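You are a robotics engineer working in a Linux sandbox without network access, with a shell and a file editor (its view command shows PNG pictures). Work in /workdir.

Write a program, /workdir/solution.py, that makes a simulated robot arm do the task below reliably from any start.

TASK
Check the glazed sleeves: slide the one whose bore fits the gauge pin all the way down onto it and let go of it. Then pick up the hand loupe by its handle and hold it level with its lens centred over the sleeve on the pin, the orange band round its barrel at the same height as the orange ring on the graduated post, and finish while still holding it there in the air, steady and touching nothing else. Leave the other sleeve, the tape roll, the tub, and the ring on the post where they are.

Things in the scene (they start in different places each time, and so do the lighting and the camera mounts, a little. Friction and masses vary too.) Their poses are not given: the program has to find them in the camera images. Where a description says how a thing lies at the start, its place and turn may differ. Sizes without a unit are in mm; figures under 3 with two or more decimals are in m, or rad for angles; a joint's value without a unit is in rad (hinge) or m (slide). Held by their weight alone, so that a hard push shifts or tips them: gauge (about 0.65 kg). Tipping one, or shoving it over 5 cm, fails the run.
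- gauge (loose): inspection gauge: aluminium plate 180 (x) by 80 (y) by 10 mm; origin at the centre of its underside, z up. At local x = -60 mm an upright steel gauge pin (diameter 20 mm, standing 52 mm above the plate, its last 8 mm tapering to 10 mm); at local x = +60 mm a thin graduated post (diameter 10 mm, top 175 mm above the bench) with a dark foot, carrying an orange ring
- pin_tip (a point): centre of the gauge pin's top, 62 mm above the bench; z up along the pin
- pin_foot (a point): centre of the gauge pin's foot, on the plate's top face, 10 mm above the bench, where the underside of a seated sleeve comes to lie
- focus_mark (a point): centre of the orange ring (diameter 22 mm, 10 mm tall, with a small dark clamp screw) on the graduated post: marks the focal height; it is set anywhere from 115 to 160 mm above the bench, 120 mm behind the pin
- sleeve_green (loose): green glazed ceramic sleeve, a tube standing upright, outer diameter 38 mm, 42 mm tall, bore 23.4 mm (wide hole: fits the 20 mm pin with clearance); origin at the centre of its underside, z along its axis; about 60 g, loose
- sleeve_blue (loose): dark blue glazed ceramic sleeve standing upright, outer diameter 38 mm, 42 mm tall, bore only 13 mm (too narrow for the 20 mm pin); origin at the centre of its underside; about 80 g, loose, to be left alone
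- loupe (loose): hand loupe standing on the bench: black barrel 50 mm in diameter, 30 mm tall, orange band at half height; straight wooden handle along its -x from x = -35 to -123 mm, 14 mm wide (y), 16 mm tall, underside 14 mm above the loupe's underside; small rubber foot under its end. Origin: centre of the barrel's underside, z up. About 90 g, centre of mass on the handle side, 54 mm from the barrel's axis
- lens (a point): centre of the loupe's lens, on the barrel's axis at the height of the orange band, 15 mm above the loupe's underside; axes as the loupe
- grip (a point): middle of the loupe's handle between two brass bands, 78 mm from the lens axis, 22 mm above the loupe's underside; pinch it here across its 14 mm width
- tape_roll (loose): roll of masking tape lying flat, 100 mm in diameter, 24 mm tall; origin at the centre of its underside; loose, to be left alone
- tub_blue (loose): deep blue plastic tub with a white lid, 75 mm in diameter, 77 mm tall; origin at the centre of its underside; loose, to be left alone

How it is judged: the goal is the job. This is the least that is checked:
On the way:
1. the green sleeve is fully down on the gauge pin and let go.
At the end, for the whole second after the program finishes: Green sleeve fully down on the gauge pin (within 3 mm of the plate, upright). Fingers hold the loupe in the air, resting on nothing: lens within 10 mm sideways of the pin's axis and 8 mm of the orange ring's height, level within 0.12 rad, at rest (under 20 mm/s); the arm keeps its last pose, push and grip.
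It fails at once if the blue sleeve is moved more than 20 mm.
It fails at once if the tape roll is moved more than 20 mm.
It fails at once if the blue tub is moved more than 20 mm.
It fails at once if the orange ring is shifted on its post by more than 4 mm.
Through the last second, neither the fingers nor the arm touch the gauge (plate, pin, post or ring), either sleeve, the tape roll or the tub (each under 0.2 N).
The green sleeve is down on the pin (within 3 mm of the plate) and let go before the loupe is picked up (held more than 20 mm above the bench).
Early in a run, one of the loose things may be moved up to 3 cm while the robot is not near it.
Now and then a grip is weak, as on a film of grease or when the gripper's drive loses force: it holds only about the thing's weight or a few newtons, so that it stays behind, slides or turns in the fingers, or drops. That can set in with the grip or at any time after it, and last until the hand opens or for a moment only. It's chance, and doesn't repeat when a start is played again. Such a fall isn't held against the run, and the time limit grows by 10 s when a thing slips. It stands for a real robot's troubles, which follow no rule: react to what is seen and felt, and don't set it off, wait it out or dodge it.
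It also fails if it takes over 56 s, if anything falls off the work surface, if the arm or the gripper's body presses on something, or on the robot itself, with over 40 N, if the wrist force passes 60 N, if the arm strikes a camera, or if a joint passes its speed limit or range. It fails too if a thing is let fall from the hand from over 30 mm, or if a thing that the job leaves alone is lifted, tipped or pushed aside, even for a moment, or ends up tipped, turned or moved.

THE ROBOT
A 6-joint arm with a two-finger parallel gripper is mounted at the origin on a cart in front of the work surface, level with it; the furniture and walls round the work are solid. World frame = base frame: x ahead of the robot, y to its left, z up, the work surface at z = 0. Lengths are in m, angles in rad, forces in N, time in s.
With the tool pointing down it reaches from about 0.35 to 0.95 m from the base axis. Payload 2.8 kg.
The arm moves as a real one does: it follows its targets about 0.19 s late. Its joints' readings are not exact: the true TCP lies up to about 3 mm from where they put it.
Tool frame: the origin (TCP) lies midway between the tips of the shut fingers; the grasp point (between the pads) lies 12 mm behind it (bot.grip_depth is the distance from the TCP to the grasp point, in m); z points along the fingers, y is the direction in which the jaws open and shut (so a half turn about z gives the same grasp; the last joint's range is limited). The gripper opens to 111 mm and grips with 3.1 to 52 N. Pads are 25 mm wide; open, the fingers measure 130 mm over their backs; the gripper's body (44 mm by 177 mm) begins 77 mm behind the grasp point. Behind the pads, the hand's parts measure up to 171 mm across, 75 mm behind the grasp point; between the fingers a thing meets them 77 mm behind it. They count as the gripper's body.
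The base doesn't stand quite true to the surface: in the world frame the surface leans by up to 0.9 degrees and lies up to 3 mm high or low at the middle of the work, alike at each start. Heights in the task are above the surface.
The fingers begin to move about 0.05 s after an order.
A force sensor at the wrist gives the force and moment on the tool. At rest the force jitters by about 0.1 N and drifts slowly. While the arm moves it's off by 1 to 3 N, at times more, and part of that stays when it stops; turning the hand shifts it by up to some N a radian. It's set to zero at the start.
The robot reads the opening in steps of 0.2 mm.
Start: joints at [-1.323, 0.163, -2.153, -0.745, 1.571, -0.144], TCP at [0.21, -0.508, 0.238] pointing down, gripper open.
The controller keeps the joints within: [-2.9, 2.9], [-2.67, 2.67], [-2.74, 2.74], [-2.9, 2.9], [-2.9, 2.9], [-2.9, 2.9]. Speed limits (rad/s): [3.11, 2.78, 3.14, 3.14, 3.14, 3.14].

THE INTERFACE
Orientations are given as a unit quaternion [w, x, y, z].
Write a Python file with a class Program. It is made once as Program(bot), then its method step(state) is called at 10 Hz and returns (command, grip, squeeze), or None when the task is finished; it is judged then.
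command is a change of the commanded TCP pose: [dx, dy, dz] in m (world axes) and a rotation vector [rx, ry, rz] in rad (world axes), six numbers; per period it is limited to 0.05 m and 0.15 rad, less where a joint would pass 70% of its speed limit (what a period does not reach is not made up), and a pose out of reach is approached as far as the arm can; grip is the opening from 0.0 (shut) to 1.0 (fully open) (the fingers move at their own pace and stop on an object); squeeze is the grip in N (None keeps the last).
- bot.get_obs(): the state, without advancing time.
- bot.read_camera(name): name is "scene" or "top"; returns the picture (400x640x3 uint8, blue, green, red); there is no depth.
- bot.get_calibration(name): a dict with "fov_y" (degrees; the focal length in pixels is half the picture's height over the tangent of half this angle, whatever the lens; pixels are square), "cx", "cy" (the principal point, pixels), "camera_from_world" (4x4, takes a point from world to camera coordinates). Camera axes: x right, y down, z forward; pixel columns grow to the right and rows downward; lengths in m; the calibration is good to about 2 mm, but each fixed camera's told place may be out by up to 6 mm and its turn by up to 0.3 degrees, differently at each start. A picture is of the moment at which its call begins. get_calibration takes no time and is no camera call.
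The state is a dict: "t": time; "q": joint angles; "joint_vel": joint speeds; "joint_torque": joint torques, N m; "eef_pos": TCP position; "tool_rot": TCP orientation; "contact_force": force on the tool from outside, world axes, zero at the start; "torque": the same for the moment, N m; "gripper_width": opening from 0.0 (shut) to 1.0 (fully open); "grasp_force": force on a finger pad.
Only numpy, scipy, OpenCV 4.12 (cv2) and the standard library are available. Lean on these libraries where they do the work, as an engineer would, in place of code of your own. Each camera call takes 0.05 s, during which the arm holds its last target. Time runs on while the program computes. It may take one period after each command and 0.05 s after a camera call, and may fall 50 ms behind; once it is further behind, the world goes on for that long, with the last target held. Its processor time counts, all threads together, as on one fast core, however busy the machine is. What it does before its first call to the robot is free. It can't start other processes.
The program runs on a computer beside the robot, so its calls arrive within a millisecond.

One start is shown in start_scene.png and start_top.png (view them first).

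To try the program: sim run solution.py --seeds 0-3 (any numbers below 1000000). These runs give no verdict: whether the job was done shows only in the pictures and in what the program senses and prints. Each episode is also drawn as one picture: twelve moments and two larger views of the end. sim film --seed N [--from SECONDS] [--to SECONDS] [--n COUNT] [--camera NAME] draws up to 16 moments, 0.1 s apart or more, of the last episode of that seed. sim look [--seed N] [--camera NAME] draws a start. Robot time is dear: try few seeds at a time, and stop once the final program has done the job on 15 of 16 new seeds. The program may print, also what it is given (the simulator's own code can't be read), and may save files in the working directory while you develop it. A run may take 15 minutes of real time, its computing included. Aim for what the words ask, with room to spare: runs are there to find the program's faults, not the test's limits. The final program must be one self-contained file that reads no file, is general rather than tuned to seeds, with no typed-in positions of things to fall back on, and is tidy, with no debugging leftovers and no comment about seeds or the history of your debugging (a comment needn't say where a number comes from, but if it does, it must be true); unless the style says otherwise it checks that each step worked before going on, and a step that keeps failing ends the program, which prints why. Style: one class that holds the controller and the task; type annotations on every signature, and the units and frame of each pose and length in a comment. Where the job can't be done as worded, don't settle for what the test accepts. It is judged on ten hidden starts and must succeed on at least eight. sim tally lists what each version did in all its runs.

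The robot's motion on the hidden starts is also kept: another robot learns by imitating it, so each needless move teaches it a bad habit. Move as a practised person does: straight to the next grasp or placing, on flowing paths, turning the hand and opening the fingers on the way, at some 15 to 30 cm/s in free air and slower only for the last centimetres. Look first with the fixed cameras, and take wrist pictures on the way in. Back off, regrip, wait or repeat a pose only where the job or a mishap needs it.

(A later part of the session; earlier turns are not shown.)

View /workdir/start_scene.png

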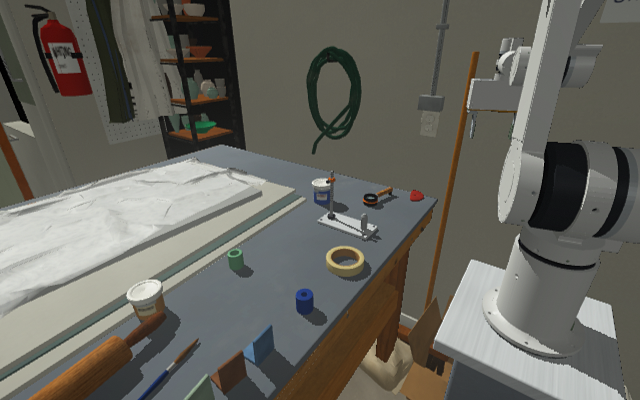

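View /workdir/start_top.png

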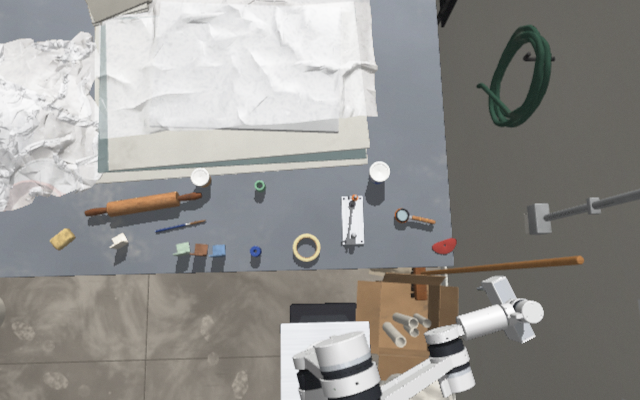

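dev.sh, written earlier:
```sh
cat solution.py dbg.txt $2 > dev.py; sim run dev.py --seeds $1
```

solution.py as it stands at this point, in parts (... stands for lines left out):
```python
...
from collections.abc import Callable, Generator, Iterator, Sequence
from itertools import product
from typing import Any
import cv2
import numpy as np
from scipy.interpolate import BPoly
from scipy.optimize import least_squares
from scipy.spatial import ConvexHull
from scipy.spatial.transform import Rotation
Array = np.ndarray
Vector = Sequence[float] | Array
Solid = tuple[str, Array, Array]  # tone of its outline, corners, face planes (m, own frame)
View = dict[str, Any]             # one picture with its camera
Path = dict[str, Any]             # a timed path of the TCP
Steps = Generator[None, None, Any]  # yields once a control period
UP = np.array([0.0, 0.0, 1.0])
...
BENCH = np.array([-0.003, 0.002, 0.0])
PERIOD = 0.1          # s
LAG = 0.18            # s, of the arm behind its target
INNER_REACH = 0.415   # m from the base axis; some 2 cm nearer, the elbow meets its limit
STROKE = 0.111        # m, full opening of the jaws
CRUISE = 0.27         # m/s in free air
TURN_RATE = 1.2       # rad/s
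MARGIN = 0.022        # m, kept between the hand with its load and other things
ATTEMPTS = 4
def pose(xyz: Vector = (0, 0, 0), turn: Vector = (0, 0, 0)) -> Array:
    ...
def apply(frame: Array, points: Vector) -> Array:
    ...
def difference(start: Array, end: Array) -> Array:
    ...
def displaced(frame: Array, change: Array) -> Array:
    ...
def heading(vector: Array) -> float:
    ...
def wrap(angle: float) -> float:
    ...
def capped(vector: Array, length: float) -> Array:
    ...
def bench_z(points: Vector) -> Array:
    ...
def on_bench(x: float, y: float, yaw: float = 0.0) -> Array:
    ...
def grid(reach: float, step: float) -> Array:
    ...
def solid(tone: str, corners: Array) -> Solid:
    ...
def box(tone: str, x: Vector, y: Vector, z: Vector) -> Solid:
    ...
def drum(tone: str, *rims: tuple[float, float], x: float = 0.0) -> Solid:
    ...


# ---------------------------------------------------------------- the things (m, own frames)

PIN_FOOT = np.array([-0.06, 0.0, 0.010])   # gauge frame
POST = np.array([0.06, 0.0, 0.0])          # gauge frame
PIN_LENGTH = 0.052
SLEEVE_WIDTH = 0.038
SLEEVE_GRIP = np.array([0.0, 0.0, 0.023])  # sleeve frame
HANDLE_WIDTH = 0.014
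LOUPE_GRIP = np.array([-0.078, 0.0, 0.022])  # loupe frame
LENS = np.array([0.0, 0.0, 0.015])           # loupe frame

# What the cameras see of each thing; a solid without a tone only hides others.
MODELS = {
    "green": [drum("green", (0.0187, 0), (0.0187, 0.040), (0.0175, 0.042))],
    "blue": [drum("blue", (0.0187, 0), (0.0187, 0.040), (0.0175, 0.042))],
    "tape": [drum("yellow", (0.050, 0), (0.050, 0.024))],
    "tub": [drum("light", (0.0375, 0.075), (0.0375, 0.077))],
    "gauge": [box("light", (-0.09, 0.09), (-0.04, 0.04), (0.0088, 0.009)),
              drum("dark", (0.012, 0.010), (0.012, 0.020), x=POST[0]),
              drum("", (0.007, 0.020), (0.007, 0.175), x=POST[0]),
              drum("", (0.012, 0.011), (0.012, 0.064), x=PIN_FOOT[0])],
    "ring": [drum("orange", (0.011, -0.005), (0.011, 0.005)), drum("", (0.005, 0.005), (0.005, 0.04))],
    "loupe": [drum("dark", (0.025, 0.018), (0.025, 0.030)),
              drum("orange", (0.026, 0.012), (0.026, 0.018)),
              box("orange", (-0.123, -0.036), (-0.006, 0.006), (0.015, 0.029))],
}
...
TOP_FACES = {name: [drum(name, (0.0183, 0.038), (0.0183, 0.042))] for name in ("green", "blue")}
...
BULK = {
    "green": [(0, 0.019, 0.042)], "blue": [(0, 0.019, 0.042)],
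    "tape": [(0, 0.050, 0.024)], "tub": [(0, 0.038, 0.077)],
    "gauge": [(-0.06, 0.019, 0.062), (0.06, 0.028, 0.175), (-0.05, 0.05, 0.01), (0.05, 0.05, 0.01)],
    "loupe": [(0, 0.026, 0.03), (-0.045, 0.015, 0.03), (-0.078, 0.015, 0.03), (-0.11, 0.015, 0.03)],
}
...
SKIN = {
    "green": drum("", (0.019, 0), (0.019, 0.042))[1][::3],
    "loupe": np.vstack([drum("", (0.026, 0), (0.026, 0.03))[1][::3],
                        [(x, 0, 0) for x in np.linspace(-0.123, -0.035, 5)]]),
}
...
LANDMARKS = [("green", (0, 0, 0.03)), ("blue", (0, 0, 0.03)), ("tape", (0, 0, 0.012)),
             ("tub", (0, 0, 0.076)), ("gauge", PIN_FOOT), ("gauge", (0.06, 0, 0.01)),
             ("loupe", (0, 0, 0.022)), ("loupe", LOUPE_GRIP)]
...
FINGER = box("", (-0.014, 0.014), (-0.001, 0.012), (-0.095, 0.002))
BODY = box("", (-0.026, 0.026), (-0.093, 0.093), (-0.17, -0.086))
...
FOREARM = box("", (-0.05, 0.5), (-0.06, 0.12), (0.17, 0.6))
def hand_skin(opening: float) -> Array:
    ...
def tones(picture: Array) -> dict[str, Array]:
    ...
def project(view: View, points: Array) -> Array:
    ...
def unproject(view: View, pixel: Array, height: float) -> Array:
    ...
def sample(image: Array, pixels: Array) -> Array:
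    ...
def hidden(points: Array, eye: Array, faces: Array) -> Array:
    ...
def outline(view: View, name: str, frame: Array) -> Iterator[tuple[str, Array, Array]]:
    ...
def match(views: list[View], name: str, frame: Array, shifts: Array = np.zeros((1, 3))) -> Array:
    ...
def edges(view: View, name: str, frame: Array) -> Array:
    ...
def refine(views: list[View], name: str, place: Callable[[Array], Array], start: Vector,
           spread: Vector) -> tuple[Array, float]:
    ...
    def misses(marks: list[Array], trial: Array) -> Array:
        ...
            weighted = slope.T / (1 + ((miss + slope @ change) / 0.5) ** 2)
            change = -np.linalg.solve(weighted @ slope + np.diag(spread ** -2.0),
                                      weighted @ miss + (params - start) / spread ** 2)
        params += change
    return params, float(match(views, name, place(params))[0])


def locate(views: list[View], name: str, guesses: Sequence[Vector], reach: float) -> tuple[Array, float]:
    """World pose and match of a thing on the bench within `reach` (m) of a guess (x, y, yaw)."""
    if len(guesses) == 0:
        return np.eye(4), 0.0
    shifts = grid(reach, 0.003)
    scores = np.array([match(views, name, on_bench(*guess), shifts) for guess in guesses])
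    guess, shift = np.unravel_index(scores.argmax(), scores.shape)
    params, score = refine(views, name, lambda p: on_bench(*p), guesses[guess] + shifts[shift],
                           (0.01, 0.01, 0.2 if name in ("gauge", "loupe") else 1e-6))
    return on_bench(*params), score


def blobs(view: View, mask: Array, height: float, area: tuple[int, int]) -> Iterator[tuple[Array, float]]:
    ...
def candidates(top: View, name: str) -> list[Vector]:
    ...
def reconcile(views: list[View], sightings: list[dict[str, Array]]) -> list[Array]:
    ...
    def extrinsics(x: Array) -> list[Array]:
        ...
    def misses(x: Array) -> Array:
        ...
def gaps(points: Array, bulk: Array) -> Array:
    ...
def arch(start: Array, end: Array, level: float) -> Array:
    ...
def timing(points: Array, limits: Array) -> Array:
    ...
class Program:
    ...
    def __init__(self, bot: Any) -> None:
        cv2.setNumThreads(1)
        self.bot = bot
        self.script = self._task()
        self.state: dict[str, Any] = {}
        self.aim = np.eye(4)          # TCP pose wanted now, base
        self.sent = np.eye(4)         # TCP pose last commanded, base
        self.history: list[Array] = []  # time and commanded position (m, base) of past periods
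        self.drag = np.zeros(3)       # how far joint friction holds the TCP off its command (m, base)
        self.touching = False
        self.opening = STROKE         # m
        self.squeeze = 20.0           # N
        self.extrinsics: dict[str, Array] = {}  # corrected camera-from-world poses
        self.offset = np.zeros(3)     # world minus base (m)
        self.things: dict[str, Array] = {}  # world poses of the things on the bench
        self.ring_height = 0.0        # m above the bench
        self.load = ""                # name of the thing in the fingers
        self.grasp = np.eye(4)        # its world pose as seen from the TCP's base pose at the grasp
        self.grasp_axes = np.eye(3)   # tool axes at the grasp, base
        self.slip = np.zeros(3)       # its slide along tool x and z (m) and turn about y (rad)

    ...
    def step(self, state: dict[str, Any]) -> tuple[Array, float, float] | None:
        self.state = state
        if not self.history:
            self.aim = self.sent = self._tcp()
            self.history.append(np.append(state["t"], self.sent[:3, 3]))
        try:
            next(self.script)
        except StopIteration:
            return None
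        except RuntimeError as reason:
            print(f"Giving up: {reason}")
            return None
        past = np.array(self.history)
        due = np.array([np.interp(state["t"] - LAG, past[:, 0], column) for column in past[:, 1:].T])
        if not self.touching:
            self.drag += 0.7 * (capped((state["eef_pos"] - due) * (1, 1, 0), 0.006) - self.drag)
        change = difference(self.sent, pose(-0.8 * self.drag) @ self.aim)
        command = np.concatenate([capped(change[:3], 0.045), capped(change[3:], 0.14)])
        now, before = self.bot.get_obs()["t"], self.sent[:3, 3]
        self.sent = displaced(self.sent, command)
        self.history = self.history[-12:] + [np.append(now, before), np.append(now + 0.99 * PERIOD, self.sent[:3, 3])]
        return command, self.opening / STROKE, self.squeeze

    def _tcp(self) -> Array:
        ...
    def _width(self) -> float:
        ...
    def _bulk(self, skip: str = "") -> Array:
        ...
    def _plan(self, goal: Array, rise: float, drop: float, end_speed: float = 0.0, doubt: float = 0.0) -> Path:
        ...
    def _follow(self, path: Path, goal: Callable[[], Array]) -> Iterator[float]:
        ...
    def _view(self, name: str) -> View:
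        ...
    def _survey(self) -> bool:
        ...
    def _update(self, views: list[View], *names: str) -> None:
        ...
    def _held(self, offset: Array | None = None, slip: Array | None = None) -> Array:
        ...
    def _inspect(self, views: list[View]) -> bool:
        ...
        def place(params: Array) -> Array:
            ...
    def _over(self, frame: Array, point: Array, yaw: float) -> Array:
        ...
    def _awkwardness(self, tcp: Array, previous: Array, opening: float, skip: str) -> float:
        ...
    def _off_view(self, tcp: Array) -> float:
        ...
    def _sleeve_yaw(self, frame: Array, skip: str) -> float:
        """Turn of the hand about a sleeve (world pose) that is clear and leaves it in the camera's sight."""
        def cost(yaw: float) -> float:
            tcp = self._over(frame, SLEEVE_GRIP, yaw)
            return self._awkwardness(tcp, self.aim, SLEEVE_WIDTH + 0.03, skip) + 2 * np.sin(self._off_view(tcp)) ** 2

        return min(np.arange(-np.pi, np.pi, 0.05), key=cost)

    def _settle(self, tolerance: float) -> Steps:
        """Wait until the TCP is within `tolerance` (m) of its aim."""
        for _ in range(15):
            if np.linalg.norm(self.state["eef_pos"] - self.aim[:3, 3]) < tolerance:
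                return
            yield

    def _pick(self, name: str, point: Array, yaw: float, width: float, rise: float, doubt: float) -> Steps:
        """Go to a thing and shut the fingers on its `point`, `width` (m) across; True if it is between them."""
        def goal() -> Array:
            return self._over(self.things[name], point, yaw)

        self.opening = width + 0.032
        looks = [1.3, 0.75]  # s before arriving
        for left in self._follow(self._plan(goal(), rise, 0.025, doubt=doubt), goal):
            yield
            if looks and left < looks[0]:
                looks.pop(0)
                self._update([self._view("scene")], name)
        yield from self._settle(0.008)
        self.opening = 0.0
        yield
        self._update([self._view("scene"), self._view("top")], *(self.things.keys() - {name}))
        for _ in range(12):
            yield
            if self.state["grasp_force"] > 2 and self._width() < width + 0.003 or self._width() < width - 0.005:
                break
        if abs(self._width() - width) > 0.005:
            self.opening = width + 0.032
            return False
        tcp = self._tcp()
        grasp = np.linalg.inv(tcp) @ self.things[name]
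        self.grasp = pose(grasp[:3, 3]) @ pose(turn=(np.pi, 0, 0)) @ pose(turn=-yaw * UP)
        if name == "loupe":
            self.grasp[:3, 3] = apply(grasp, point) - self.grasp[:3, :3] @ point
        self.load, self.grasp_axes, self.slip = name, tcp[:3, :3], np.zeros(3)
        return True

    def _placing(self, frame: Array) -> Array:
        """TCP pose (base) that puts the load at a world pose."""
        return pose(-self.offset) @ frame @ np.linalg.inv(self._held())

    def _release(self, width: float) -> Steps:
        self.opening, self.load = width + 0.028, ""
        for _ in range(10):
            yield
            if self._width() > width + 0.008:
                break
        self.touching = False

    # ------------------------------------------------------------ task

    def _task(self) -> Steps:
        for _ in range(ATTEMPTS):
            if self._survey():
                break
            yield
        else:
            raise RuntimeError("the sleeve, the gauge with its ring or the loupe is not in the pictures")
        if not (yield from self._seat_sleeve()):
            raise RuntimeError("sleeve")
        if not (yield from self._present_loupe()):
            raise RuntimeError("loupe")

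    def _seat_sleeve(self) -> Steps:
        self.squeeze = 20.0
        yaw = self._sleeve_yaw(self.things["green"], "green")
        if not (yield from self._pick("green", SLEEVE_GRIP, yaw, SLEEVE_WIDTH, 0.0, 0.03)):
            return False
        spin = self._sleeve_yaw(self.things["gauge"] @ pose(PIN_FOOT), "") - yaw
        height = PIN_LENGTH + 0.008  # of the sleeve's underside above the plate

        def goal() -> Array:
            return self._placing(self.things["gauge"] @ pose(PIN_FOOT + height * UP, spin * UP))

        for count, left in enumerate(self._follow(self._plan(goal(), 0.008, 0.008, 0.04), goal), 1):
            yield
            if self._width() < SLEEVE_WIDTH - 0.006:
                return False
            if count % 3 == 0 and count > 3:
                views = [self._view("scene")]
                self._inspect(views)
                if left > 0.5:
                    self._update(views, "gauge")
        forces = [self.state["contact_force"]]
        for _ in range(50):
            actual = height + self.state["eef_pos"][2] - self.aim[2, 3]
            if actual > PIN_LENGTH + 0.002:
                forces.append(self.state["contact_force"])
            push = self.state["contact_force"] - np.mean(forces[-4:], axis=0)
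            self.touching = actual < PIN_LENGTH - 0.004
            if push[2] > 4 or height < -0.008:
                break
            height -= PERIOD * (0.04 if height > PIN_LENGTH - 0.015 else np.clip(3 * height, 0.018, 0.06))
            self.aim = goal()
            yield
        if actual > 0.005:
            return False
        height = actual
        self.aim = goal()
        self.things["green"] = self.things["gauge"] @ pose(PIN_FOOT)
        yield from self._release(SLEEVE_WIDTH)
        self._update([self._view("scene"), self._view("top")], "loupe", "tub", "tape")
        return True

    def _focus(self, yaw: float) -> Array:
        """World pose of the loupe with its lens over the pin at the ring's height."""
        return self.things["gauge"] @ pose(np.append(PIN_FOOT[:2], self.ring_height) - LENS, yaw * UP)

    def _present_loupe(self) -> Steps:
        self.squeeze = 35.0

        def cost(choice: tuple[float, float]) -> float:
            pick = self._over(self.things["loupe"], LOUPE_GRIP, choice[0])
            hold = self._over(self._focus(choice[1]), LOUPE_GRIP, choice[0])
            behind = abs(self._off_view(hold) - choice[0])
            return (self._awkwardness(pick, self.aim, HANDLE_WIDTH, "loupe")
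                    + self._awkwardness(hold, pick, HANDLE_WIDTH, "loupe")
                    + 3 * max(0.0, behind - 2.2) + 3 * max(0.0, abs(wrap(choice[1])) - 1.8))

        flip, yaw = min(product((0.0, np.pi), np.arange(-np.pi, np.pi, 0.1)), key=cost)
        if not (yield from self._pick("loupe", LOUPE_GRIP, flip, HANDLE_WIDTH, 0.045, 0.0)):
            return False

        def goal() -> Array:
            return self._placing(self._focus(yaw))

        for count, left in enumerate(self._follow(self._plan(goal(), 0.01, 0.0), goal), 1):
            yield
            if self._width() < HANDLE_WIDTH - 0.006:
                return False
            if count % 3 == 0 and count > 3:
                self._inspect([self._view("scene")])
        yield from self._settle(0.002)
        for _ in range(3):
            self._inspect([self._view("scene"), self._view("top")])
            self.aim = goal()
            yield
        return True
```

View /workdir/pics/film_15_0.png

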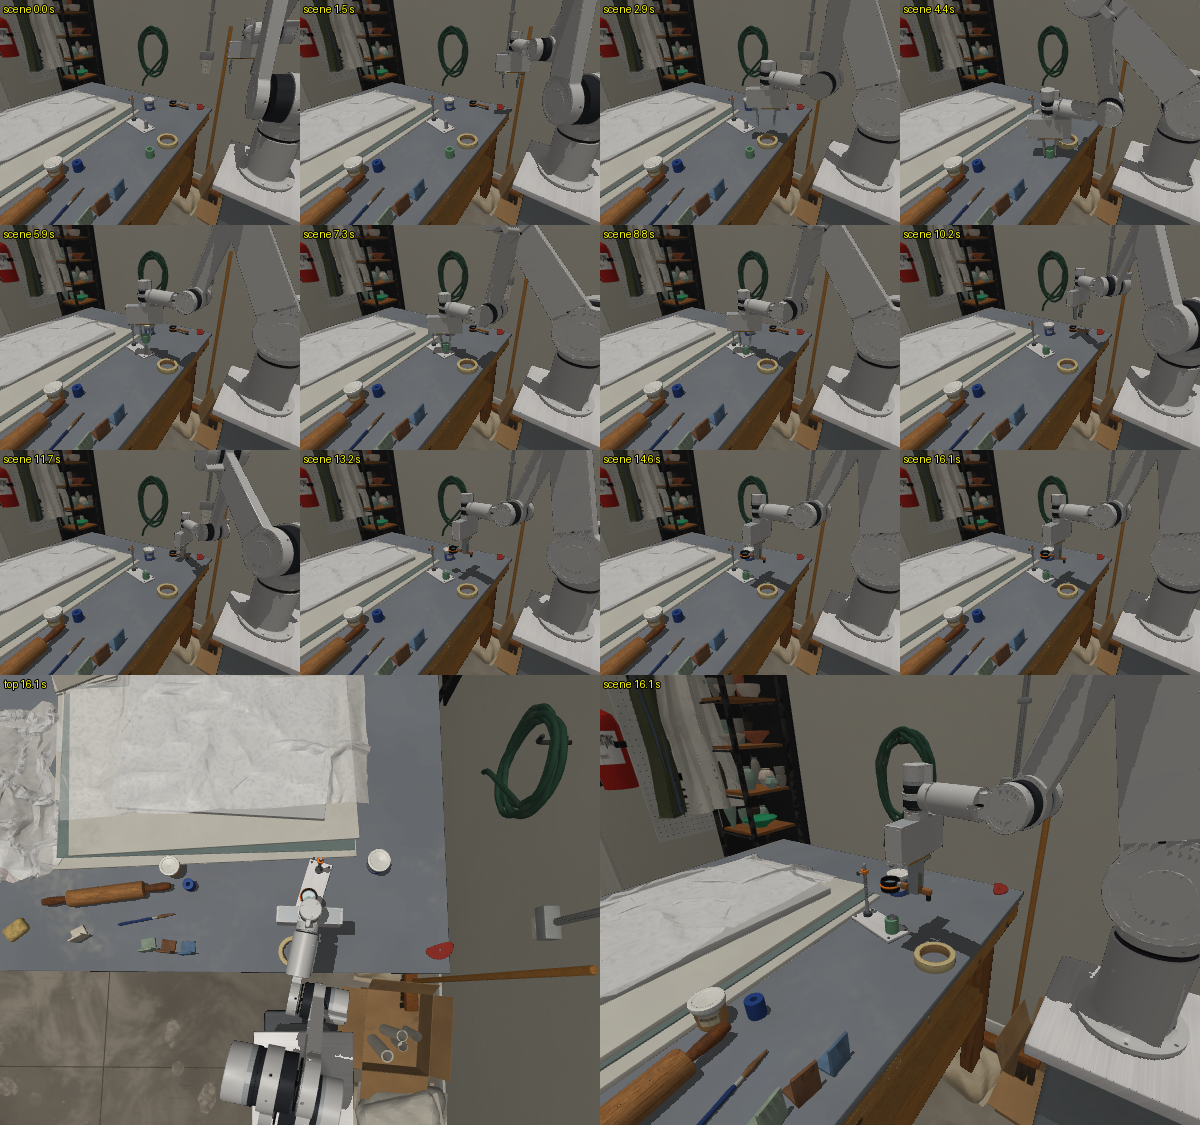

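```bash
cd /workdir; cat > kin.py <<'E'
import numpy as np
def ik(p):
    r=np.hypot(p[0],p[1]);q1=np.arctan2(p[1],p[0])-np.arcsin(.079195/r);u=np.sqrt(r*r-.079195**2)-.21918;z=p[2]+.231879-.297419
    a,b=.41615,.35059;q3=-np.arccos(np.clip((u*u+z*z-a*a-b*b)/2/a/b,-1,1))
    q2=np.arctan2(u,z)-np.arctan2(b*np.sin(-q3),a+b*np.cos(q3));return np.array([q1,q2,q3,np.pi/2-q2+q3])
E
python - <<'E'
import pickle,glob,numpy as np
from kin import ik
np.set_printoptions(precision=1,suppress=True,linewidth=220,formatter={'float':'{:6.1f}'.format})
L=pickle.load(open(sorted(glob.glob('data/run_*'))[-1],'rb'))['L']
T=np.array([l['st']['t'] for l in L]);Ti=np.r_[T[1:]-.1,T[-1]];Q=np.array([ik(l['sent'][:3,3]) for l in L])
TT=np.c_[Ti[1:],Ti[1:]+.099].ravel();QQ=np.stack([Q[:-1],Q[1:]],1).reshape(-1,4)
for l in L:
    s=l['st'];due=np.array([np.interp(s['t']-.18,TT,c) for c in QQ.T])
    if 3.3<s['t']<8.2 or 10.4<s['t']<11.6: print('%5.2f'%s['t'],(s['q'][:4]-due)*1e3,'vel',s['joint_vel'][:4]*1e3,'corr',(l['sent']-l['aim'])[:2,3]*1e3,'tq',s['joint_torque'][:4])
E
```

```text
 3.31 [   0.9  -10.1  -10.6   -0.8] vel [ 422.8  270.5  137.8 -141.8] corr [   2.7    0.4] tq [  17.8   -3.2   14.2   -8.7]
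 3.46 [  -5.7  -12.1  -12.8   -0.4] vel [ 260.5  191.4  109.4 -101.9] corr [   2.8    1.8] tq [  12.9   -0.4   14.9   -9.0]
 3.56 [   2.8   -3.7   -6.6   -6.6] vel [ 229.7  233.9  126.7 -138.1] corr [   1.8    0.0] tq [  16.1   11.1   13.2   -8.6]
 3.66 [  -2.3   -4.9   -5.6   -4.6] vel [ 168.0  264.3   83.6 -179.6] corr [   0.8    0.8] tq [   9.5    8.6   11.5   -9.2]
 3.76 [  -4.8    0.7   -5.8  -10.3] vel [  67.1  305.7   38.0 -272.1] corr [   0.4    1.6] tq [  10.6   13.5   12.0   -9.2]
 3.86 [  -0.7    1.3   -2.7   -7.0] vel [  31.1  343.3   27.0 -292.8] corr [   0.2    0.8] tq [  14.4    2.8   12.0   -8.9]
 3.96 [  -0.4   -1.4   -2.5   -1.5] vel [  17.4  303.0   30.0 -247.2] corr [   0.4    0.6] tq [  13.8  -12.3   11.6   -8.8]
 4.06 [  -1.1   -1.9   -2.9    0.1] vel [   1.6  208.8   24.1 -175.2] corr [   0.6    0.8] tq [  13.7  -22.4   11.0   -8.6]
 4.16 [   0.4   -2.1   -2.2    1.0] vel [  -0.9   95.6   20.2  -86.3] corr [   0.7    0.5] tq [  12.2  -23.0   10.8   -8.5]
 4.42 [   0.5   -1.9   -1.6   -3.4] vel [  -1.4    1.3    0.1    0.4] corr [  -0.0    0.3] tq [  10.8   -5.3   10.6   -8.6]
 4.53 [   0.6   -1.8   -1.6   -3.4] vel [  -0.6   -0.2   -0.9   -1.2] corr [  -0.2    0.2] tq [   8.8  -15.2    9.0   -8.1]
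 4.62 [   1.2    0.0   -0.7   -4.6] vel [   0.1  -24.9   -0.3    0.9] corr [  -0.4   -0.0] tq [   6.1  -78.5    1.4   -1.8]
 4.72 [   1.6    2.5    3.5   -1.9] vel [   1.7 -259.2   -1.5  299.8] corr [  -1.0   -0.3] tq [  -8.7 -107.4   -9.3    0.5]
 4.83 [   2.4    2.6    6.9    0.4] vel [ -90.7 -434.8   -2.6  393.1] corr [  -1.9   -0.7] tq [ -26.9  -78.6   -7.0    0.7]
 4.92 [   2.8    2.3    5.0   -2.0] vel [-227.6 -485.4   -3.3  523.7] corr [  -1.9   -0.9] tq [ -27.7  -63.5    9.0    1.1]
 5.03 [   3.8    2.8   -0.0   -3.2] vel [-337.1 -483.7  136.2  621.8] corr [  -0.4   -1.0] tq [ -26.4  -57.1   19.2    0.9]
 5.17 [  13.3    8.6   -5.3  -19.6] vel [-327.9 -343.9  221.2  554.6] corr [   0.9   -3.5] tq [ -22.6  -37.1   19.7    1.6]
 5.28 [  -0.0   -2.0    6.3    5.9] vel [-419.4 -306.5  370.0  697.7] corr [  -1.4   -0.9] tq [ -25.5  -51.1   21.2    0.6]
 5.38 [   9.4    6.3   -3.5  -13.6] vel [-417.2 -251.0  400.2  618.1] corr [   0.1   -2.6] tq [ -15.9  -40.1   18.3    0.4]
 5.53 [  14.1    4.5  -10.4  -21.8] vel [-257.8 -106.2  283.4  398.0] corr [   1.2   -3.9] tq [ -17.5  -33.9   21.8    0.7]
 5.62 [   2.9    2.4    3.3   -3.5] vel [-290.1  -31.6  376.1  415.2] corr [  -0.8   -1.7] tq [ -19.4  -40.1   22.5    0.1]
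 5.72 [  10.5    2.9   -6.8  -15.0] vel [-250.3    1.2  335.3  315.9] corr [   0.4   -3.5] tq [ -12.9  -36.7   19.3   -0.2]
 5.88 [   9.7   -3.8   -9.5  -14.3] vel [-156.0    3.7  199.8  159.5] corr [   0.9   -3.9] tq [ -16.2    5.3   22.2   -0.3]
 5.97 [   1.8   -3.0    0.7   -8.2] vel [-154.9  127.6  223.9   71.8] corr [  -1.3   -1.2] tq [ -15.2   23.3   20.4   -0.4]
 6.08 [   5.0   -3.7   -6.6  -12.2] vel [ -97.9  221.2  113.6    0.4] corr [  -0.3   -1.7] tq [  -9.3    5.1   16.7   -2.9]
 6.22 [   1.5   -1.5   -4.4    4.6] vel [  -1.4  140.1   -2.9 -144.4] corr [   1.7   -1.0] tq [ -13.6  -21.8   21.5   -9.2]
 6.33 [   0.4    2.5   -1.7    0.3] vel [  -0.7   95.3   33.6 -119.4] corr [   1.4   -0.3] tq [ -13.7   -6.9   21.9   -8.9]
 6.42 [   0.4    0.2   -0.7   -1.4] vel [   3.1  111.3   37.2 -107.6] corr [   0.5    0.0] tq [ -10.2   -1.1   19.6   -8.8]
 6.53 [  -1.2   -1.1   -3.1   -4.1] vel [   0.2  119.0    0.6 -123.5] corr [   0.5    0.6] tq [  -6.4   -4.9   19.3   -8.9]
 6.62 [  -2.2   -0.3   -1.5   -4.1] vel [   1.4  118.1   -2.1 -130.5] corr [   0.1    1.1] tq [  -2.3   -6.6   16.0   -8.9]
 6.72 [  -2.7    0.3    0.8   -3.5] vel [   2.2  117.2    1.2 -128.9] corr [  -0.6    1.6] tq [   3.3   -6.1   12.7   -8.9]
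 6.83 [  -3.6    0.1    1.1   -4.2] vel [  -1.1  111.6   -1.6 -122.6] corr [  -0.6    1.6] tq [   9.6   -5.7    8.0   -9.0]
 6.92 [  -4.5    0.3    2.2   -3.1] vel [  -3.0  124.8   -0.4 -125.4] corr [  -0.6    1.6] tq [  15.0   -1.8    3.0  -10.5]
 7.03 [  -4.9    1.6    3.4   -3.4] vel [  -3.1  156.6   -1.4 -157.3] corr [  -0.6    1.6] tq [  15.4   -0.6    2.9  -10.8]
 7.12 [  -4.9    0.4    2.8   -3.0] vel [  -0.1  176.6    2.1 -177.9] corr [  -0.6    1.6] tq [  15.5   -4.0    4.2  -10.2]
 7.22 [  -4.9    0.3    1.9   -3.8] vel [   0.5  177.9    1.9 -173.0] corr [  -0.6    1.6] tq [  18.0   -6.5    5.2   -9.3]
 7.33 [  -3.8   -0.1    0.6   -4.0] vel [  17.7  163.0   -0.7 -143.9] corr [  -0.6    1.6] tq [  15.5  -11.1    5.6   -8.8]
 7.42 [  -2.0   -0.6   -0.8   -2.8] vel [  12.4  126.9   -1.6 -112.5] corr [  -0.6    1.6] tq [  14.6  -15.1    6.8   -8.8]
 7.53 [  -1.1   -0.5   -1.9   -2.8] vel [   9.4   88.9   -1.9  -83.3] corr [  -0.6    1.6] tq [  15.1  -14.8    8.6   -8.7]
 7.62 [  -0.6   -0.8   -2.8   -3.3] vel [   5.5   59.9    0.4  -61.2] corr [  -0.6    1.6] tq [  15.5  -11.5   11.0   -8.7]
 7.72 [  -0.4   -0.7   -3.4   -4.0] vel [  -0.3   55.1   -1.7  -50.5] corr [  -0.6    1.6] tq [  15.5   -8.6   13.9   -8.6]
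 7.83 [  -0.2   -0.7   -4.0   -4.6] vel [   2.4   54.6    1.0  -51.4] corr [  -0.6    1.6] tq [  15.4   -7.7   17.5   -8.4]
 7.92 [  -0.2   -0.6   -3.9   -5.0] vel [   3.1   55.9   31.3  -96.2] corr [  -0.6    1.6] tq [  15.1   -7.1   17.3   -7.5]
 8.03 [   0.0   -1.3   -2.5   -5.7] vel [   1.9   40.8   -1.6   -0.2] corr [  -0.6    1.6] tq [  14.9  -17.0   15.9   -6.9]
 8.12 [  -0.0   -2.4   -2.8   -3.8] vel [  -1.9   -0.6    0.3   -0.4] corr [  -0.1    0.6] tq [  14.8  -33.9   15.7   -4.1]
10.50 [  11.7  -19.1   -6.3   10.4] vel [-128.0  376.2  109.5 -245.5] corr [  -2.2   -4.2] tq [ -11.1  -14.1   22.0   -9.6]
10.60 [   7.8   -6.2   -2.6   -1.5] vel [ -82.9  399.3   97.0 -328.1] corr [  -2.5   -3.4] tq [ -12.7    3.0   21.4   -8.8]
10.70 [   9.4  -16.8   -3.2    9.2] vel [ -44.2  381.5   62.9 -291.7] corr [  -2.9   -3.6] tq [ -12.3  -15.4   20.5   -9.0]
10.80 [   8.2  -15.2   -4.3    8.8] vel [ -14.2  305.5   32.0 -265.5] corr [  -2.5   -3.7] tq [ -15.1  -19.6   21.0   -9.3]
10.90 [   6.0  -12.4   -2.2    6.3] vel [ -28.0  259.8   34.7 -238.9] corr [  -2.4   -2.7] tq [ -15.9  -14.9   20.8   -8.7]
11.00 [   3.7   -8.4   -1.4    3.7] vel [ -25.3  208.9   28.0 -161.0] corr [  -2.0   -1.8] tq [ -14.1  -22.5   19.9   -8.7]
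11.10 [   1.7   -5.9   -2.4    1.9] vel [  -7.8  124.6    5.2 -106.0] corr [  -1.1   -1.3] tq [ -13.8  -27.4   19.9   -8.7]
11.20 [   0.1   -3.7   -1.5    0.7] vel [   1.4   53.8    5.2  -53.2] corr [  -0.5   -0.6] tq [ -12.5  -23.7   20.1   -8.6]
11.40 [  -2.7   -2.5   -1.3   -2.6] vel [   2.9    5.6    6.8   -8.0] corr [  -0.0    0.6] tq [  -6.3  -13.4   19.5   -8.5]
11.50 [  -2.9   -2.0   -1.1   -3.3] vel [  -1.1    5.8   -1.8  -12.8] corr [   0.1    1.1] tq [   0.1  -12.5   19.1   -8.2]
```

```bash
cd /workdir; python - <<'E'
s=open('solution.py').read()
def rep(a,b):
    global s
    assert s.count(a)==1,a
    s=s.replace(a,b)
rep('''        if not self.touching:
            self.drag += 0.7 * (capped((state["eef_pos"] - due) * (1, 1, 0), 0.006) - self.drag)
        change = difference(self.sent, pose(-0.8 * self.drag) @ self.aim)
''','''        if not self.touching:  # make up for joint friction, once the hand no longer moves sideways
            upright = np.linalg.norm((self.aim[:3, 3] + self.nudge - due)[:2]) < 0.004
            drag = capped((state["eef_pos"] - due) * (1, 1, 0), 0.006) * upright
            self.nudge += 0.7 * (-0.9 * drag - self.nudge)
        change = difference(self.sent, pose(self.nudge) @ self.aim)
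''')
rep('''        self.drag = np.zeros(3)       # how far joint friction holds the TCP off its command (m, base)
        self.touching = False
''','''        self.nudge = np.zeros(3)      # sideways correction to the aim (m, base)
        self.touching = False         # whether contact, not joint friction, may hold the hand off its aim
''')
rep('''def locate(views: list[View], name: str, guesses: Sequence[Vector], reach: float) -> tuple[Array, float]:
    """World pose and match of a thing on the bench within `reach` (m) of a guess (x, y, yaw)."""''',
'''def locate(views: list[View], name: str, guesses: Sequence[Vector], reach: float,
           rest: Array = np.eye(4)) -> tuple[Array, float]:
    """World pose and match of a thing within `reach` (m) of a guess (x, y, yaw).

    `rest` is its pose in the frame that `on_bench` gives for its place."""''')
rep('on_bench(*guess), shifts)','on_bench(*guess) @ rest, shifts)')
rep('lambda p: on_bench(*p), guesses','lambda p: on_bench(*p) @ rest, guesses')
rep('return on_bench(*params), score','return on_bench(*params) @ rest, score')
i=s.index('    def _settle(');
s=s[:i]+'''    def _settle(self, tolerance: float) -> Steps:
        """Wait until the TCP is within `tolerance` (m) of its aim."""
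        for _ in range(15):
            if np.linalg.norm(self.state["eef_pos"] - self.aim[:3, 3]) < tolerance:
                return
            yield
        self.sent = self._tcp()  # the arm has dropped part of a command: count on from where it is

    def _pick(self, name: str, point: Array, yaw: float, doubt: float = 0.0) -> Steps:
        """Go to a thing and shut the fingers on its `point` (m, own frame); True if they hold it."""
        def goal() -> Array:
            return self._over(self.things[name], point, yaw)

        width, self.squeeze = PINCH[name]
        between = gaps(self.aim[:3, 3] + self.offset, self._bulk(name)).min() < 0.01
        near = np.linalg.norm(difference(self.aim, goal())[:2]) < 0.012
        clear_z = self.aim[2, 3] + (0.04 if between else 0.0)  # until then the fingers straddle something
        path = self._plan(goal(), clear_z - self.aim[2, 3], 0.0 if near else 0.028, doubt=doubt)
        looks = [1.3, 0.75]  # s before arriving
        for left in self._follow(path, goal):
            if not between or self.state["eef_pos"][2] > clear_z:
                self.opening = width + JAW_ROOM
            yield
            self._guard()
            if looks and left < looks[0]:
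                looks.pop(0)
                self._update([self._view("scene")], name)
        yield from self._settle(0.008)
        self.opening = 0.0
        yield
        self._update([self._view("scene"), self._view("top")], *(self.things.keys() - {name}))
        for _ in range(6):
            yield
            if self.state["grasp_force"] > self.squeeze / 2 or self._width() < width - 0.005:
                break
        if abs(self._width() - width) > 0.004 or self.state["grasp_force"] < self.squeeze / 2:
            print(f"No firm hold on the {name}.")
            return False
        tcp = self._tcp()
        self.grasp = pose(turn=(np.pi, 0, 0)) @ pose(turn=-yaw * UP)
        self.grasp[:3, 3] = apply(np.linalg.inv(tcp) @ self.things[name], point) - self.grasp[:3, :3] @ point
        self.load, self.grasp_axes, self.slip = name, tcp[:3, :3], np.zeros(3)
        return True

    def _guard(self) -> None:
        if np.linalg.norm(self.state["contact_force"]) > 25:
            self.aim = self._tcp()
            raise RuntimeError("the hand has run into something")

    def _placing(self, frame: Array) -> Array:
        """TCP pose (base) that puts the load at a world pose."""
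        return pose(-self.offset) @ frame @ np.linalg.inv(self._held())

    def _empty(self) -> bool:
        """Whether the fingers have shut further than the load would let them."""
        return self._width() < PINCH[self.load][0] - 0.005

    def _carry(self, path: Path, goal: Callable[[], Array]) -> Steps:
        """Take the load along a path, watching it; False as soon as it is lost or slips too far."""
        unseen = 0
        for count, left in enumerate(self._follow(path, goal), 1):
            yield
            self._guard()
            if count % 3 == 0 or unseen:
                views = [self._view("scene")]
                unseen = 0 if self._inspect(views) else unseen + 1
                if left > 0.5:
                    self._update(views, "gauge")
            nearly_there = self.load == "green" and left < 0.9
            slide, turn = (0.022, 0.3) if nearly_there else (0.006, 0.1)
            if self._empty() or np.abs(self.slip[:2]).max() > slide or abs(self.slip[2]) > turn:
                print(f"The {self.load} has slipped.")
                return False
        return True

    def _release(self, name: str) -> Steps:
        width = PINCH[name][0]
        self.opening, self.load = width + JAW_ROOM, ""
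        for _ in range(10):
            yield
            if self._width() > width + 0.008:
                break
        self.touching = False

    # ------------------------------------------------------------ mishaps

    def _put_back(self) -> Steps:
        """Stand the load where it was picked up. A loupe that droops is laid down over its barrel's rim."""
        name, home = self.load, self.things[self.load]
        pads = np.array([0, 0, -self.bot.grip_depth])

        def leaning(droop: float) -> Array:
            if name == "green":
                return self._placing(home)
            frame = home @ pose(BARREL_RIM, (0, droop, 0)) @ pose(-BARREL_RIM)
            tcp = home @ np.linalg.inv(self.grasp)
            tcp[:3, 3] = apply(frame @ np.linalg.inv(self._held()), pads) - tcp[:3, :3] @ pads - self.offset
            return tcp

        def droop() -> float:
            return max(0.0, self.slip[2] * self.grasp[1, 1])

        def goal() -> Array:
            return leaning(droop())

        yield
        self._inspect([self._view("scene")])
        far = np.linalg.norm(difference(self.aim, goal())[:2]) > 0.04
        for count, _ in enumerate(self._follow(self._plan(goal(), 0.02 * far, 0.02 * far), goal)):
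            yield
            if self._empty() or self.state["contact_force"][2] > 8:
                break
            if count % 2:
                self._inspect([self._view("scene")])
        if name == "loupe" and not self._empty():
            self.squeeze = 4.0  # light enough for the handle to pivot between the pads
            for angle in np.linspace(droop(), 0, 2 + int(droop() / 0.1)):
                self.aim = leaning(angle)
                yield
        self.touching = True
        yield from self._settle(0.004)

    def _find(self, name: str, near: Array) -> bool:
        """Look for a thing that has left the fingers near a world pose; True if it stands ready to pick."""
        views = [self._view("scene"), self._view("top")]
        yaw = heading(near[:, 0])
        turns = np.arange(-0.45, 0.46, 0.15) if name == "loupe" else (0,)
        trials = [([(*near[:2, 3], yaw + turn) for turn in turns], 0.036), (candidates(views[1], name), 0.012)]
        if name == "green":
            patches = blobs(views[0], views[0]["tones"]["green"] > 0.8, 0.021, (60, 900))
            trials.append(([(*centre[:2], 0.0) for centre, _ in patches], 0.018))
        found = [locate(views, name, guesses, reach, pose(lift * UP))
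                 for (guesses, reach), lift in product(trials, (0.0, PIN_FOOT[2]))]
        to_gauge = np.linalg.inv(self.things["gauge"])
        for frame, score in sorted(found, key=lambda item: -item[1]):
            x, y, z = apply(to_gauge, frame[:3, 3])
            if score > 0.6 and (abs(x) < 0.095 and abs(y) < 0.045) == (z > PIN_FOOT[2] / 2):
                self.things[name] = frame
                return True
        return False

    def _recover(self, name: str) -> Steps:
        """After a failed grasp, a slip or a drop: let go safely and find the thing again."""
        near = self.things[name]
        if self.load and not self._empty():
            yield from self._put_back()
        if self.load and self._empty():
            near = pose(self.offset) @ self._tcp() @ self._held(slip=np.zeros(3))
        yield from self._release(name)
        for attempt in range(3):
            if self._find(name, near):
                return
            if attempt == 0:  # the hand may hide it
                aside = self.aim.copy()
                aside[:3, 3] = *apply(pose(turn=-0.3 * UP), aside[:3, 3])[:2], 0.22
                for _ in self._follow(self._plan(aside, 0.04, 0.0), lambda: aside):
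                    yield
            yield from self._settle(0.005)
        raise RuntimeError(f"the {name} has fallen and does not stand where it can be picked up")

    # ------------------------------------------------------------ task

    def _task(self) -> Steps:
        for _ in range(ATTEMPTS):
            if self._survey():
                break
            yield
        else:
            raise RuntimeError("the sleeve, the gauge with its ring or the loupe is not in the pictures")
        for name, job in (("green", self._seat_sleeve), ("loupe", self._present_loupe)):
            for _ in range(ATTEMPTS):
                if (yield from job()):
                    break
                yield from self._recover(name)
            else:
                raise RuntimeError(f"{ATTEMPTS} tries with the {name} have failed")

    def _seated(self, views: list[View]) -> bool:
        """Whether the sleeve is seen fully down on the pin."""
        seat = self.things["gauge"] @ pose(PIN_FOOT)
        shift, score = refine(views, "green", lambda p: seat @ pose(p), np.zeros(3), (0.001, 0.001, 0.003))
        return score > 0.5 and shift[2] < 0.003

    def _seat_sleeve(self) -> Steps:
        """Pick up the green sleeve, slide it down the pin and let go; True if it is then seen seated."""
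        if np.linalg.norm(self.things["green"][:3, 3] - apply(self.things["gauge"], PIN_FOOT)) < 0.008:
            return True  # it has fallen onto the pin
        yaw = self._sleeve_yaw(self.things["green"], "green")
        if not (yield from self._pick("green", SLEEVE_GRIP, yaw, doubt=0.03 if self.state["t"] < 2 else 0.0)):
            return False
        spin = self._sleeve_yaw(self.things["gauge"] @ pose(PIN_FOOT), "") - yaw

        def above(height: float) -> Array:
            """TCP pose (base) with the sleeve's underside `height` (m) above the pin's foot."""
            return self._placing(self.things["gauge"] @ pose(PIN_FOOT + height * UP, spin * UP))

        entry = PIN_LENGTH + 0.006
        if not (yield from self._carry(self._plan(above(entry), 0.018, 0.012, 0.04), lambda: above(entry))):
            return False
        for _ in range(2):
            if (yield from self._slide_down(above, entry)):
                break
            if self._empty():
                return False
            print("The sleeve does not go down the pin.")
            yield from self._lift_and_look(above, entry)
        else:
            return False
        yield from self._release("green")
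        views = [self._view("scene"), self._view("top")]
        self.things["green"] = self.things["gauge"] @ pose(PIN_FOOT)
        self._update(views, "loupe", "tub", "tape")
        return self._seated(views[:1])

    def _slide_down(self, above: Callable[[float], Array], height: float) -> Steps:
        """Lower the sleeve from `height` (m), yielding sideways, until it is felt to rest; True if on the plate."""
        forces = [self.state["contact_force"]]
        while not self._empty():
            actual = height + self.state["eef_pos"][2] - self.aim[2, 3]
            if actual > PIN_LENGTH + 0.002:
                forces.append(self.state["contact_force"])
            push = self.state["contact_force"] - np.mean(forces[-4:], axis=0)
            sideways = push * (1, 1, 0)
            self.touching = self.touching or actual < PIN_LENGTH - 0.008 or np.linalg.norm(sideways) > 3
            if self.touching:
                self.nudge += capped(0.0002 * (sideways - capped(sideways, 2.0)), 0.001)
            if push[2] > (4 if actual < 0.006 else 12) or height < -0.008:
                self.aim = above(actual)
                return actual < 0.006
            speed = 0.04 if height > PIN_LENGTH - 0.015 else np.clip(3 * height, 0.018, 0.06)
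            height -= PERIOD * speed * (0.3 if push[2] > 4 else 1)
            self.aim = above(height)
            yield
        return False

    def _lift_and_look(self, above: Callable[[float], Array], height: float) -> Steps:
        """Draw the sleeve back to `height` (m) and measure it and the gauge afresh."""
        for _ in self._follow(self._plan(above(height), 0.0, 0.0), lambda: above(height)):
            yield
        self.touching = False
        yield from self._settle(0.003)
        views = [self._view("scene"), self._view("top")]
        self._update(views, "gauge")
        self._inspect(views)
        self.aim = above(height)
        yield from self._settle(0.0015)

    def _focus(self, yaw: float) -> Array:
        """World pose of the loupe with its lens over the pin at the ring's height."""
        return self.things["gauge"] @ pose(np.append(PIN_FOOT[:2], self.ring_height) - LENS, yaw * UP)

    def _present_loupe(self) -> Steps:
        """Pick up the loupe and hold it over the pin; True once it is seen there, level and steady."""
        def cost(choice: tuple[float, float]) -> float:
            pick = self._over(self.things["loupe"], LOUPE_GRIP, choice[0])
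            hold = self._over(self._focus(choice[1]), LOUPE_GRIP, choice[0])
            lens_hidden = max(0.0, abs(self._off_view(hold) - choice[0]) - 2.2)
            by_post = max(0.0, abs(choice[1]) - 1.8)
            return (self._awkwardness(pick, self.aim, 0.0, "loupe") + self._awkwardness(hold, pick, 0.0, "loupe")
                    + 3 * (lens_hidden + by_post))

        flip, yaw = min(product((0.0, np.pi), np.arange(-2.0, 2.01, 0.1)), key=cost)
        if not (yield from self._pick("loupe", LOUPE_GRIP, flip)):
            return False

        def goal() -> Array:
            return self._placing(self._focus(yaw))

        if not (yield from self._carry(self._plan(goal(), 0.015, 0.0), goal)):
            return False
        slips = []
        for _ in range(20):
            yield
            seen = self._inspect([self._view("scene")])
            if self._empty() or abs(self.slip[2]) > 0.15:
                break
            slips.append(self.slip[2])
            miss = difference(self._tcp(), goal())
            if np.linalg.norm(difference(self.aim, goal())[:3]) > 0.0015:
                self.aim = goal()
            if (seen and len(slips) >= 3 and np.ptp(slips[-3:]) < 0.012
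                    and np.linalg.norm(miss[:3]) < 0.003 and np.linalg.norm(miss[3:]) < 0.03):
                return True
        print("The loupe does not stay level over the pin.")
        return False
'''
rep('''SLEEVE_WIDTH = 0.038
''','')
rep('''HANDLE_WIDTH = 0.014
''','')
rep('''LENS = np.array([0.0, 0.0, 0.015])           # loupe frame
''','''LENS = np.array([0.0, 0.0, 0.015])           # loupe frame
BARREL_RIM = np.array([0.025, 0.0, 0.0])     # loupe frame: what a drooping loupe touches down on
PINCH = {"green": (0.038, 20.0), "loupe": (0.014, 35.0)}  # width between the pads (m), squeeze (N)
JAW_ROOM = 0.03                              # how much wider than a thing the jaws open
''')
rep('SLEEVE_WIDTH + 0.03,','PINCH["green"][0] + JAW_ROOM,')
open('solution.py','w').write(s)
E
sed -i 's/^VERB=1/VERB=0/' dbg.txt
cat > summ.py <<'E'
import pickle,sys,glob,numpy as np,cv2,solution as S
np.set_printoptions(precision=1,suppress=True,linewidth=220)
n=int(sys.argv[1]);T=[]
for f in sorted(glob.glob('data/run_*'))[-n:]:
    D=pickle.load(open(f,'rb'));L=D['L'];sd=[l['st'] for l in L if '_slide_down' in l['ph']]
    F=np.array([s['contact_force'] for s in sd]) if sd else np.zeros((1,3))
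    ins=[e for e in D['EV'] if 'inspect' in e];sc=[float(e.split('[')[-1].split(']')[0].split(',')[0]) for e in ins] or [0]
    print(f[-10:-4],'T%.1f'%L[-1]['st']['t'],'latF%.1f'%np.hypot(F[:,0],F[:,1]).max(),'Fz%.1f'%F[:,2].max(),'q3min%.2f'%min(l['st']['q'][2] for l in L),'q6max%.2f'%max(abs(l['st']['q'][5]) for l in L),'minscore',min(sc),'|',ins[-1] if ins else '')
    v=D['P'][-2];g=D['things']['gauge'];c=S.project(v,S.apply(g,(-.03,0,.09))).astype(int)-(55,50)
    im=cv2.resize(v['pic'][c[1]:c[1]+100,c[0]:c[0]+110],None,fx=4,fy=4,interpolation=cv2.INTER_CUBIC)
    a=np.linspace(0,6.3,14)
    for p in [*np.c_[-.06+.026*np.cos(a),.026*np.sin(a),a*0+D['ring']],(.06,0,D['ring']),(-.06,0,.052)]:
        cv2.circle(im,tuple(((S.project(v,S.apply(g,p))-c+.5)*4).astype(int)),2,(255,255,0),-1)
    cv2.putText(im,f[-10:-4],(5,20),0,.6,(0,0,255),2);T.append(im)
while len(T)%4:T.append(T[0]*0)
cv2.imwrite('a.png',np.vstack([np.hstack(T[i:i+4]) for i in range(0,len(T),4)]))
E
sh dev.sh 1-4; python summ.py 4
```

View /workdir/a.png

```text
seed 1: ran (16.61 s, 0.26 s of it while the program computed)
  peaks (forces smoothed over 0.04 s; joint_speed as a share of its limit): {'wrist_N': 34.01, 'joint_speed': 0.53}
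  printed:
    /workdir/data/run_1799215306841280034.pkl
    0.05 survey True {'green': [553.0, 335.0], 'blue': [392.0, 286.0], 'tape': [417.0, 57.0], 'tub': [664.0, -183.0], 'gauge': [615.0, 94.0], 'loupe': [571.0, -176.0]} ring 128.7
seed 2: ran (17.43 s, 0.28 s of it while the program computed)
  peaks (forces smoothed over 0.04 s; joint_speed as a share of its limit): {'wrist_N': 26.51, 'joint_speed': 0.4}
  printed:
    /workdir/data/run_1799215316719701864.pkl
    0.05 survey True {'green': [556.0, 339.0], 'blue': [458.0, 223.0], 'tape': [430.0, 52.0], 'tub': [725.0, -228.0], 'gauge': [536.0, -120.0], 'loupe': [556.0, -275.0]} ring 142.0
    4.88 MOVED loupe [ 9.8 26.9  0.  -0.   0.   1.8] [-1.9] [64.1]
    6.81 MOVED gauge [ -5.9   5.8  -0.    0.1   0.  -41. ] [55.8] [64.8]
seed 3: ran (15.22 s, 0.28 s of it while the program computed)
  peaks (forces smoothed over 0.04 s; joint_speed as a share of its limit): {'wrist_N': 24.08, 'joint_speed': 0.35}
  printed:
    /workdir/data/run_1799215305776819968.pkl
    0.05 survey True {'green': [529.0, 169.0], 'blue': [563.0, 318.0], 'tape': [406.0, 140.0], 'tub': [703.0, -258.0], 'gauge': [546.0, 22.0], 'loupe': [486.0, -130.0]} ring 125.9
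seed 4: ran (16.17 s, 0.28 s of it while the program computed)
  peaks (forces smoothed over 0.04 s; joint_speed as a share of its limit): {'wrist_N': 17.82, 'joint_speed': 0.53}
  printed:
    /workdir/data/run_1799215309145798528.pkl
    0.05 survey True {'green': [439.0, 201.0], 'blue': [543.0, 348.0], 'tape': [438.0, -69.0], 'tub': [702.0, -264.0], 'gauge': [564.0, 60.0], 'loupe': [593.0, -264.0]} ring 142.3
seed 1 drawn, picture: /workdir/pics/film_19_1.png
seed 2 drawn, picture: /workdir/pics/film_19_2.png
seed 3 drawn, picture: /workdir/pics/film_19_3.png
seed 4 drawn, picture: /workdir/pics/film_19_4.png
4 run
819968 T13.8 latF1.3 Fz-0.2 q3min-2.57 q6max1.56 minscore 0.84 | 13.78 inspect loupe True off [0.1 2.3] slip [ 0.2  0.5 59.6] [0.92]
280034 T15.2 latF1.5 Fz0.8 q3min-2.60 q6max1.21 minscore 0.97 | 15.16 inspect loupe True off [1.3 4. ] slip [-0.9  0.9  2.9] [0.98]
798528 T14.7 latF1.8 Fz1.1 q3min-2.63 q6max1.26 minscore 0.91 | 14.72 inspect loupe True off [-1.6  1.3] slip [-0.   1.1 -1.9] [0.96]
701864 T16.0 latF3.2 Fz1.7 q3min-2.59 q6max1.11 minscore 0.86 | 15.98 inspect loupe True off [1.7 3. ] slip [ -0.    0.3 -13.1] [0.94]
```

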